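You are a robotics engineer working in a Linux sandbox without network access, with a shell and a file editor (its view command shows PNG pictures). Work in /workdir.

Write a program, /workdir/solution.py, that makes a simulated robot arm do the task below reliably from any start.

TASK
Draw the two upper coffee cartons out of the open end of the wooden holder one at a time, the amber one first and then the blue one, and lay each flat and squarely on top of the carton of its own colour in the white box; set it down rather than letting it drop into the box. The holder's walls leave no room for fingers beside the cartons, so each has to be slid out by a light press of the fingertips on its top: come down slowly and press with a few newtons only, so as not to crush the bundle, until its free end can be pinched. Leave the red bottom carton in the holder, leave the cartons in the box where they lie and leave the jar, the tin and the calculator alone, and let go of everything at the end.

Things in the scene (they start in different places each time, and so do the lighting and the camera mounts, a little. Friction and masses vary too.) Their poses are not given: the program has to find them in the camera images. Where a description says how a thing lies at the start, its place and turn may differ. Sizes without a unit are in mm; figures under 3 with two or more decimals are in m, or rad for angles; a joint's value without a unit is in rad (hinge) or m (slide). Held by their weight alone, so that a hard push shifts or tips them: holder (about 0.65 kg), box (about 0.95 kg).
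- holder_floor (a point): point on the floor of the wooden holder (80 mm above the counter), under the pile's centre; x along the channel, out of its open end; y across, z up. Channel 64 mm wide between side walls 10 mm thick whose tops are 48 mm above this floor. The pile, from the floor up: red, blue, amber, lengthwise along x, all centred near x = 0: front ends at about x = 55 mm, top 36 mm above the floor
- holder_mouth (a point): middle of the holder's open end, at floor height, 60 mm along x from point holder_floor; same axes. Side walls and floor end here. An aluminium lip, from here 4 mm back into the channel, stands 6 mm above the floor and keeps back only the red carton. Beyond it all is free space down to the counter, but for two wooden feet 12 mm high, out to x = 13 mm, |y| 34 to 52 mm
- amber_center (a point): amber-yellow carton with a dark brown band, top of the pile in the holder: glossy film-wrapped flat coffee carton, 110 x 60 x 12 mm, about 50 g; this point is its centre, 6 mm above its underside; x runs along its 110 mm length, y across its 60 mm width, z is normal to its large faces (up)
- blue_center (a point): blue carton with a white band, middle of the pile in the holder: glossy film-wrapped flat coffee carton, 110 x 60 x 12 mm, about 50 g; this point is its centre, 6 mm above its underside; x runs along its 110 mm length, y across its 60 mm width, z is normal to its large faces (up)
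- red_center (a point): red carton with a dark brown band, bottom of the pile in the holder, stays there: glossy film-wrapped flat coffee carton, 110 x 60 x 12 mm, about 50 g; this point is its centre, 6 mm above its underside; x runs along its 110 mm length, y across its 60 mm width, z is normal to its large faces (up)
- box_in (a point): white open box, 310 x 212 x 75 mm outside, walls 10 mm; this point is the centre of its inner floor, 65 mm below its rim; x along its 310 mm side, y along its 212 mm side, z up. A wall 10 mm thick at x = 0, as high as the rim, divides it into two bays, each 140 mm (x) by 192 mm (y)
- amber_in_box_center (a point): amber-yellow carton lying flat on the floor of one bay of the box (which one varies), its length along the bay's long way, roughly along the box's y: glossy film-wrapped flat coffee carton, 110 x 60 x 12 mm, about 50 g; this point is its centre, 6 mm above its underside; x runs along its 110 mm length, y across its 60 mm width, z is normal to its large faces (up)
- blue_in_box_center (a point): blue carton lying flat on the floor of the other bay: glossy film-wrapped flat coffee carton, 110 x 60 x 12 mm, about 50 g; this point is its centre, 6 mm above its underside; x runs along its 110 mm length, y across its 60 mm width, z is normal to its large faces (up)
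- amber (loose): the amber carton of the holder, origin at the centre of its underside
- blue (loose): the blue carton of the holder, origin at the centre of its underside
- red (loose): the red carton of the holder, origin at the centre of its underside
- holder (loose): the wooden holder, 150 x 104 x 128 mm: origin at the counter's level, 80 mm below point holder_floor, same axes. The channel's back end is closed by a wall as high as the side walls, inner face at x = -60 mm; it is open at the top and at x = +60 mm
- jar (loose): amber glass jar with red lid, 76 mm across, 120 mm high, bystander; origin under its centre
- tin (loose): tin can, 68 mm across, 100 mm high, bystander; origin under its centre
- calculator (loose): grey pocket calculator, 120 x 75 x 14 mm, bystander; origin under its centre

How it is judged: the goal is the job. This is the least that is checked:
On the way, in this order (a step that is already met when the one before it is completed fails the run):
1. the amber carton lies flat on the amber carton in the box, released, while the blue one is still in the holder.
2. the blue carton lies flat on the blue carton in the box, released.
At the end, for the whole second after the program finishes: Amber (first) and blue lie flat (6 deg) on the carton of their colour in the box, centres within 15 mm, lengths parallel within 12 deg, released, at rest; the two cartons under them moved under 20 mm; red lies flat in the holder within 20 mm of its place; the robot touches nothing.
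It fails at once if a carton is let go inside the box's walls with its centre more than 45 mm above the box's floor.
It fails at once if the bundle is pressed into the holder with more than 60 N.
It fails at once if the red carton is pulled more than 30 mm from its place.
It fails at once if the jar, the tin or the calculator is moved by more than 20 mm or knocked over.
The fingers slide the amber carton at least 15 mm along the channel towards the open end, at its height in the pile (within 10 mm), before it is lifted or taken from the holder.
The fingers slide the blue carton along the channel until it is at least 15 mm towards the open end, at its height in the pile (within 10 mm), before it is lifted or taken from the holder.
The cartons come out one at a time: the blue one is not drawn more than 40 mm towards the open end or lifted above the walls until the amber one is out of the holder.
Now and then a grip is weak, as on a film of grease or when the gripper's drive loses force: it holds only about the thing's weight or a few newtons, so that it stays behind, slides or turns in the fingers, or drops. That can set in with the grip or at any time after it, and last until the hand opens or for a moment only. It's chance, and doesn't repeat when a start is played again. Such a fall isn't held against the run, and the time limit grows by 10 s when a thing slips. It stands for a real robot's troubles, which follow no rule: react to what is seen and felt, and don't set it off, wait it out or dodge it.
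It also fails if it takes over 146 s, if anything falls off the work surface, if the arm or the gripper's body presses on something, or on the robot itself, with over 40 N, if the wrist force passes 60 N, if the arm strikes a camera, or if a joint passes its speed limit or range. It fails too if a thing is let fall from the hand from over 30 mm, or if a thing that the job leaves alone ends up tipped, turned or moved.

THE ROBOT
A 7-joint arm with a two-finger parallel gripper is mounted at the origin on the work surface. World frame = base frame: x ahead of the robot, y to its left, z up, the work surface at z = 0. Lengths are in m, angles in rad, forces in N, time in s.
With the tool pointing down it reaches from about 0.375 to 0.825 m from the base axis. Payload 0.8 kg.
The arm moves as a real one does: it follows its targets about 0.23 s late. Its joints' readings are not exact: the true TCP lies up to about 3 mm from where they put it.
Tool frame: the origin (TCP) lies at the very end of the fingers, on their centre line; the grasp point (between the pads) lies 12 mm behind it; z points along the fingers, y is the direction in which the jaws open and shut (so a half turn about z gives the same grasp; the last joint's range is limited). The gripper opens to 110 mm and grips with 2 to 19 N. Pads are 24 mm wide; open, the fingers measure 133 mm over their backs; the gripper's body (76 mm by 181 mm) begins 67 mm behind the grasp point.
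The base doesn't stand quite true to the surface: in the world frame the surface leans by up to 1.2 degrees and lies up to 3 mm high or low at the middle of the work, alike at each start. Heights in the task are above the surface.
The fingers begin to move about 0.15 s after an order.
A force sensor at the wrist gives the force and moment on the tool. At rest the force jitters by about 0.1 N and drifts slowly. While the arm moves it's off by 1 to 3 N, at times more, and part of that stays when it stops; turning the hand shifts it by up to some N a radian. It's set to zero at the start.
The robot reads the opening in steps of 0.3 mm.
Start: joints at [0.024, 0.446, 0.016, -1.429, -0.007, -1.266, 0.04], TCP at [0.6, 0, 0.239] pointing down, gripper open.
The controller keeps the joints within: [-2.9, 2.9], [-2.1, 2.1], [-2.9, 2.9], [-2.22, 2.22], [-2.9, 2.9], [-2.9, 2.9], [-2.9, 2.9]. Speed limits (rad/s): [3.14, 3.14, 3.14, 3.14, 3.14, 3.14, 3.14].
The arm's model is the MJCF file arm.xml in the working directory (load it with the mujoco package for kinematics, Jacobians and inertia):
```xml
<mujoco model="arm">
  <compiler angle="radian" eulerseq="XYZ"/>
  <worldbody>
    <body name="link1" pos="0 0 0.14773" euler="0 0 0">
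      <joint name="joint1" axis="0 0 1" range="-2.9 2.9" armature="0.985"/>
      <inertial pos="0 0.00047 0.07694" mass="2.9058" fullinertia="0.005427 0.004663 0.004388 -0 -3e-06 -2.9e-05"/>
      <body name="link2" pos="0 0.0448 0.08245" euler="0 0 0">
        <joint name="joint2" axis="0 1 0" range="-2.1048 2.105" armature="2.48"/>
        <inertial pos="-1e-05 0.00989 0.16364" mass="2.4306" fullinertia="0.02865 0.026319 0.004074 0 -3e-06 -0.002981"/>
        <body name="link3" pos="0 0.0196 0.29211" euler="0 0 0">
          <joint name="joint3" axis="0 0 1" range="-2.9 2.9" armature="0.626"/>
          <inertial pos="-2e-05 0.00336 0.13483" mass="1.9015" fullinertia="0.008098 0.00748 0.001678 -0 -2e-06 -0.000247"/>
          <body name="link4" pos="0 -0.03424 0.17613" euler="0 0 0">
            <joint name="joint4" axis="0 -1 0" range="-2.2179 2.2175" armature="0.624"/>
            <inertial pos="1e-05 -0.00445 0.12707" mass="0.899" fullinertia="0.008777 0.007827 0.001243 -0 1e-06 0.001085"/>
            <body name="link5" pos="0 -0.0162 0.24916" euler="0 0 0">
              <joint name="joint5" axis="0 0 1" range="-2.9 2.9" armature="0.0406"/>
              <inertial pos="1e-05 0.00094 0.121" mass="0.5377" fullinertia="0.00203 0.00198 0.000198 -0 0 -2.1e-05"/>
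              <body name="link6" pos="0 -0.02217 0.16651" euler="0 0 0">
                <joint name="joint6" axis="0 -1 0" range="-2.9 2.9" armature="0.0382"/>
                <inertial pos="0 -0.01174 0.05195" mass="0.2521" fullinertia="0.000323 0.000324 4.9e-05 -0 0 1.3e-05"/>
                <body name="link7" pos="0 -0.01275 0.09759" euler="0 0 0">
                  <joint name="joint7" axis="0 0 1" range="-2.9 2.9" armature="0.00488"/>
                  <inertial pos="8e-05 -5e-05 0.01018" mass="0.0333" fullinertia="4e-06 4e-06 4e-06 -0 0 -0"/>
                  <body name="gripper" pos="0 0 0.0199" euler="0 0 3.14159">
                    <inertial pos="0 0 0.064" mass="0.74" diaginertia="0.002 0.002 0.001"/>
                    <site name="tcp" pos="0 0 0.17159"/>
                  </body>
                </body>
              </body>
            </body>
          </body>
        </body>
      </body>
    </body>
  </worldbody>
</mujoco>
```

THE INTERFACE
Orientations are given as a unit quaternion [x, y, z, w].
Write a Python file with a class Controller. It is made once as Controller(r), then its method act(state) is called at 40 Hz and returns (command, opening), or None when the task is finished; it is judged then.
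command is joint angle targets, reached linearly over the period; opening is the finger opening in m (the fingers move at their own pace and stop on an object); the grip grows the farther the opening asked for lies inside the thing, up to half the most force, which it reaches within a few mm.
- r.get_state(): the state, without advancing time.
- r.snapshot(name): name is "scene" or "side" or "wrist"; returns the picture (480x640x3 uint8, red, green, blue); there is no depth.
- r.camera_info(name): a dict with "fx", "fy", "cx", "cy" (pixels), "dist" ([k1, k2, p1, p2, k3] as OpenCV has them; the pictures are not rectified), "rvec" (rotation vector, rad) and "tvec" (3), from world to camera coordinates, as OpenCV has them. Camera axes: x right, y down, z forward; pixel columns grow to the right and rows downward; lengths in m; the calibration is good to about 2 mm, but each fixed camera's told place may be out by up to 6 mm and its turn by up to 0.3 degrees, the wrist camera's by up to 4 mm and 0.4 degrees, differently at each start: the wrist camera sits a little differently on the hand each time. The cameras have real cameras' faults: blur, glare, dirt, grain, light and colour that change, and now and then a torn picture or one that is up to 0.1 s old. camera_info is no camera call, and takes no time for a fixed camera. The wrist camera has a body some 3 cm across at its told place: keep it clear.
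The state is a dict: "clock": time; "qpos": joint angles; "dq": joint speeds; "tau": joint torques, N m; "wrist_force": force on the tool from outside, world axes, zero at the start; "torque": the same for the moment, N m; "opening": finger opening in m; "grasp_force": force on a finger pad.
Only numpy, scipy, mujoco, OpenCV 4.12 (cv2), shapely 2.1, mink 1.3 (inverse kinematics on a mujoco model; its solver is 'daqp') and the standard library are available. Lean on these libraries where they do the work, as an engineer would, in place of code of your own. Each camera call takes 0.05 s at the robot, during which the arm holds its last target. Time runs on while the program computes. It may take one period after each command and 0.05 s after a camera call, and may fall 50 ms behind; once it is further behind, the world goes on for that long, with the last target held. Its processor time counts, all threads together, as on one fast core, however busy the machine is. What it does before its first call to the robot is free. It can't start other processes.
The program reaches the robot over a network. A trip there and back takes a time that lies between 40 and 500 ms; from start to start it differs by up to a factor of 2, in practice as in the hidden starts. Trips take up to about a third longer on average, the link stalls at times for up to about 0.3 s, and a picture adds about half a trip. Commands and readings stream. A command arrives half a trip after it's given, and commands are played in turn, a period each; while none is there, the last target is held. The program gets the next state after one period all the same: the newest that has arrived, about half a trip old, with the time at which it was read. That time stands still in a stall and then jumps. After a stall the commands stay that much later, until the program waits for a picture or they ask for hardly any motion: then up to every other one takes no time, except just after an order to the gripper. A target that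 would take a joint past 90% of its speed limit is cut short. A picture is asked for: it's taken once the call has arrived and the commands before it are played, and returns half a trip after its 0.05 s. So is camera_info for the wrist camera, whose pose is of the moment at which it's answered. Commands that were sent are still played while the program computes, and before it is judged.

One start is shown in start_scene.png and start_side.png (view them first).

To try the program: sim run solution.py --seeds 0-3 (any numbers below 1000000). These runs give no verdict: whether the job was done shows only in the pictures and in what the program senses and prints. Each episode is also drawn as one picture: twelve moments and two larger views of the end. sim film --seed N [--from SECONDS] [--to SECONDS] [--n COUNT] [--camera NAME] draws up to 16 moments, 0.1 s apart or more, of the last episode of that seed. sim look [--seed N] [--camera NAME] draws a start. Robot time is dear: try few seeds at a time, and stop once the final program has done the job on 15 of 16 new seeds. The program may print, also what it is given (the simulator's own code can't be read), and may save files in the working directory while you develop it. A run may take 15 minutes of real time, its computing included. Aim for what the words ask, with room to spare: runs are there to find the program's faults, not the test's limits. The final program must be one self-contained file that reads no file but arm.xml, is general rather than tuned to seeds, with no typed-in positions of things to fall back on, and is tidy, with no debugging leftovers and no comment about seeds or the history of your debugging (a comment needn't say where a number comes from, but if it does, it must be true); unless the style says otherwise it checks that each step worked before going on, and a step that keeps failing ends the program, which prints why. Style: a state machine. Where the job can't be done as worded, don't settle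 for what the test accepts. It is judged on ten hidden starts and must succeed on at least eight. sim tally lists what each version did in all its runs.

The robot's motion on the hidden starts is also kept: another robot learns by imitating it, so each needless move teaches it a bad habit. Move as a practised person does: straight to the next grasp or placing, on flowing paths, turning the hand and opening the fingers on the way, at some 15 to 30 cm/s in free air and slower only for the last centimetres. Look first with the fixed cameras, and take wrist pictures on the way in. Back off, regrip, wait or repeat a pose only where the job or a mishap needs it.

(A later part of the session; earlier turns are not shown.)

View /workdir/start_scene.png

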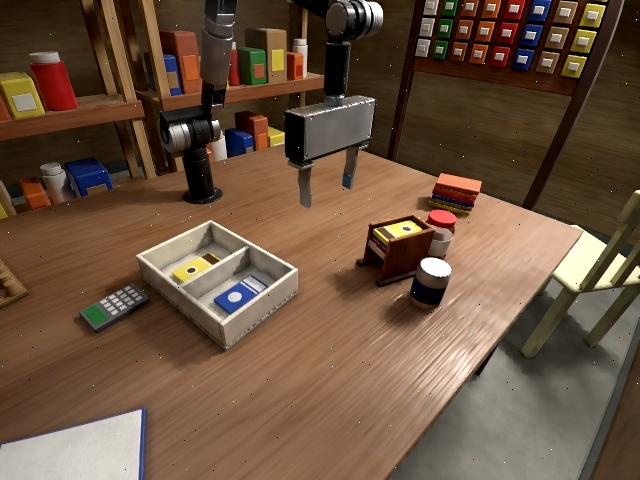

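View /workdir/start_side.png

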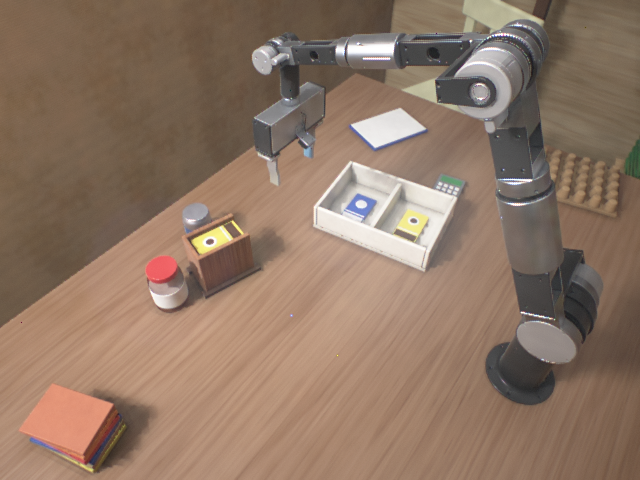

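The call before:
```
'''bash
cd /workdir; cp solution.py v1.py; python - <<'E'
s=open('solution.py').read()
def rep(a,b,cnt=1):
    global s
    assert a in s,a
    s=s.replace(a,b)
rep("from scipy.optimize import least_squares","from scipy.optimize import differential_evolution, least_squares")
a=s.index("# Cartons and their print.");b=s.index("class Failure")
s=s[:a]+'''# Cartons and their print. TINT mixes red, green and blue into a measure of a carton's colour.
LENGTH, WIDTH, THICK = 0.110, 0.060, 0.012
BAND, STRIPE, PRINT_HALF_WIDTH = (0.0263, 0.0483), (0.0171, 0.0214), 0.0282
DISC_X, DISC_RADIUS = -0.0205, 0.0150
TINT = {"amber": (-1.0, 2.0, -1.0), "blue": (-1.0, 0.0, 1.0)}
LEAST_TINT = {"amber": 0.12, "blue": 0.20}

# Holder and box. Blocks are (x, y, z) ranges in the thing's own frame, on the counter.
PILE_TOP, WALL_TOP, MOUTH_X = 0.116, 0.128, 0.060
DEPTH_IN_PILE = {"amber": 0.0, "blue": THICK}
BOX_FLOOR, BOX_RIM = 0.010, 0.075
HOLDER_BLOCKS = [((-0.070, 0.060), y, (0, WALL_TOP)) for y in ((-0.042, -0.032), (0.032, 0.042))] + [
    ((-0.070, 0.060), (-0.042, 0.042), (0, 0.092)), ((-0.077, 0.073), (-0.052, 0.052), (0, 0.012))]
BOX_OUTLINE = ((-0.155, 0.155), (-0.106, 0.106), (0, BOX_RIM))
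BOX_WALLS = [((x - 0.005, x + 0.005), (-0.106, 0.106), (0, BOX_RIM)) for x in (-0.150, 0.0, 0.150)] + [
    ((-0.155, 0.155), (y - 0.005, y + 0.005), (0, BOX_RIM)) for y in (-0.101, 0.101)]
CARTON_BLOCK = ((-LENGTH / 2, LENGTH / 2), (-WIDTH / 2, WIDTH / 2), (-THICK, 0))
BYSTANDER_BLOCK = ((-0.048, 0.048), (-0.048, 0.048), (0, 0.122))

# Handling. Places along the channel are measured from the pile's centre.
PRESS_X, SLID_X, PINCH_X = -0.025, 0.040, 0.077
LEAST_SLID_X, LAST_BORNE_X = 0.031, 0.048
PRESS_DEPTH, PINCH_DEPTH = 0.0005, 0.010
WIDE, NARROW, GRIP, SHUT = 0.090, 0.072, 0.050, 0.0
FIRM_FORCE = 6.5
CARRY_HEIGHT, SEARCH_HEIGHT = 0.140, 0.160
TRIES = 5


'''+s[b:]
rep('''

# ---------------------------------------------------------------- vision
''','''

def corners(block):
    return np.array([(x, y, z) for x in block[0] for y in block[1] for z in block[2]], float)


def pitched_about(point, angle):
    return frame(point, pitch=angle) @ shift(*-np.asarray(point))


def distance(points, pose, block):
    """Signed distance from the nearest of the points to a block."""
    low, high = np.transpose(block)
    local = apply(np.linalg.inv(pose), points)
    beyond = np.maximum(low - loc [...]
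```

View /workdir/m.png

View /workdir/m2.png

```text
[array([-256.,   37.]), array([330., 490.])]
[array([ 34., 347.]), array([196., 319.])]
[array([ -1., 191.]), array([261., 236.])]
[array([-196.,  137.]), array([-139.,  217.])]
[array([-195.,   30.]), array([-98., 202.])]
[array([-200.,   76.]), array([535., 165.])]
[array([-147.,  196.]), array([ 58., 161.])]
[array([-96., 272.]), array([ 46., 276.])]
[array([-201.,   69.]), array([-16., 173.])]
[array([-260.,  160.]), array([105., 245.])]
[array([-300.,    4.]), array([ 13., 216.])]
[array([-200.,   88.]), array([-51., 291.])]
17417925 amber held 22274 0.575 [-37.   0.  14.  -0.  24.  -0.] [-43.  -0.   3.  -0.  21.  -0.] 0.53
17417925 amber 7327 [ 495. -160.   50.] [ 494. -181.   43.  -97.   -1.    7.] [ 494. -180.   42.  -96.   -1.    7.] 1.08
17417925 blue held 18269 0.45 [-33.  -0.  21.  -0.  30.  -0.] [-34.   0.  19.   0.  47.   0.] 0.13
17417925 blue 7280 [ 340. -170.   15.] [ 348. -207.   54. -106.   40.   14.] [ 348. -207.   54. -106.   40.   14.] 1.19
17417923 amber held 18501 0.275 [-31.  -0.   8.   0.  12.  -0.] [-29.  -1.   8.   0.  21.   0.] 0.23
17417923 amber held 18389 0.1875 [-41.  -0.   9.  -0.  15.  -0.] [-41.  -0.   8.  -0.  11.  -0.] 0.27
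17417923 amber 9284 [ 605. -155.   50.] [ 605. -169.   48.  -89.   19.  -10.] [ 605. -168.   40.  -88.    1.   -7.] 0.89
17417923 blue held 21460 0.5 [-31.   0.  21.  -0.  32.   0.] [-41.  -0.   8.  -0.  34.  -0.] 0.15
17417923 blue held 16979 0.8125 [-37.  -0.  -1.  -0. -10.  -0.] [-37.  -0.  -1.  -0.  -9.  -0.] 0.21
17417923 blue 5989 [ 470. -165.   50.] [ 469. -175.   41.  -97.    1.   -4.] [ 469. -175.   40.  -96.   -0.   -3.] 1.08
17221802 blue 7923 [ 580. -155.   50.] [ 569. -161.   63.  118.   -1.    1.] [ 569. -161.   63.  118.   -1.    1.] 1.52
17221919 amber held 11260 0.1625 [-44.   0.   8.  -0.  16.  -0.] [-43.  -0.   8.  -0.  15.  -0.] 0.17
```

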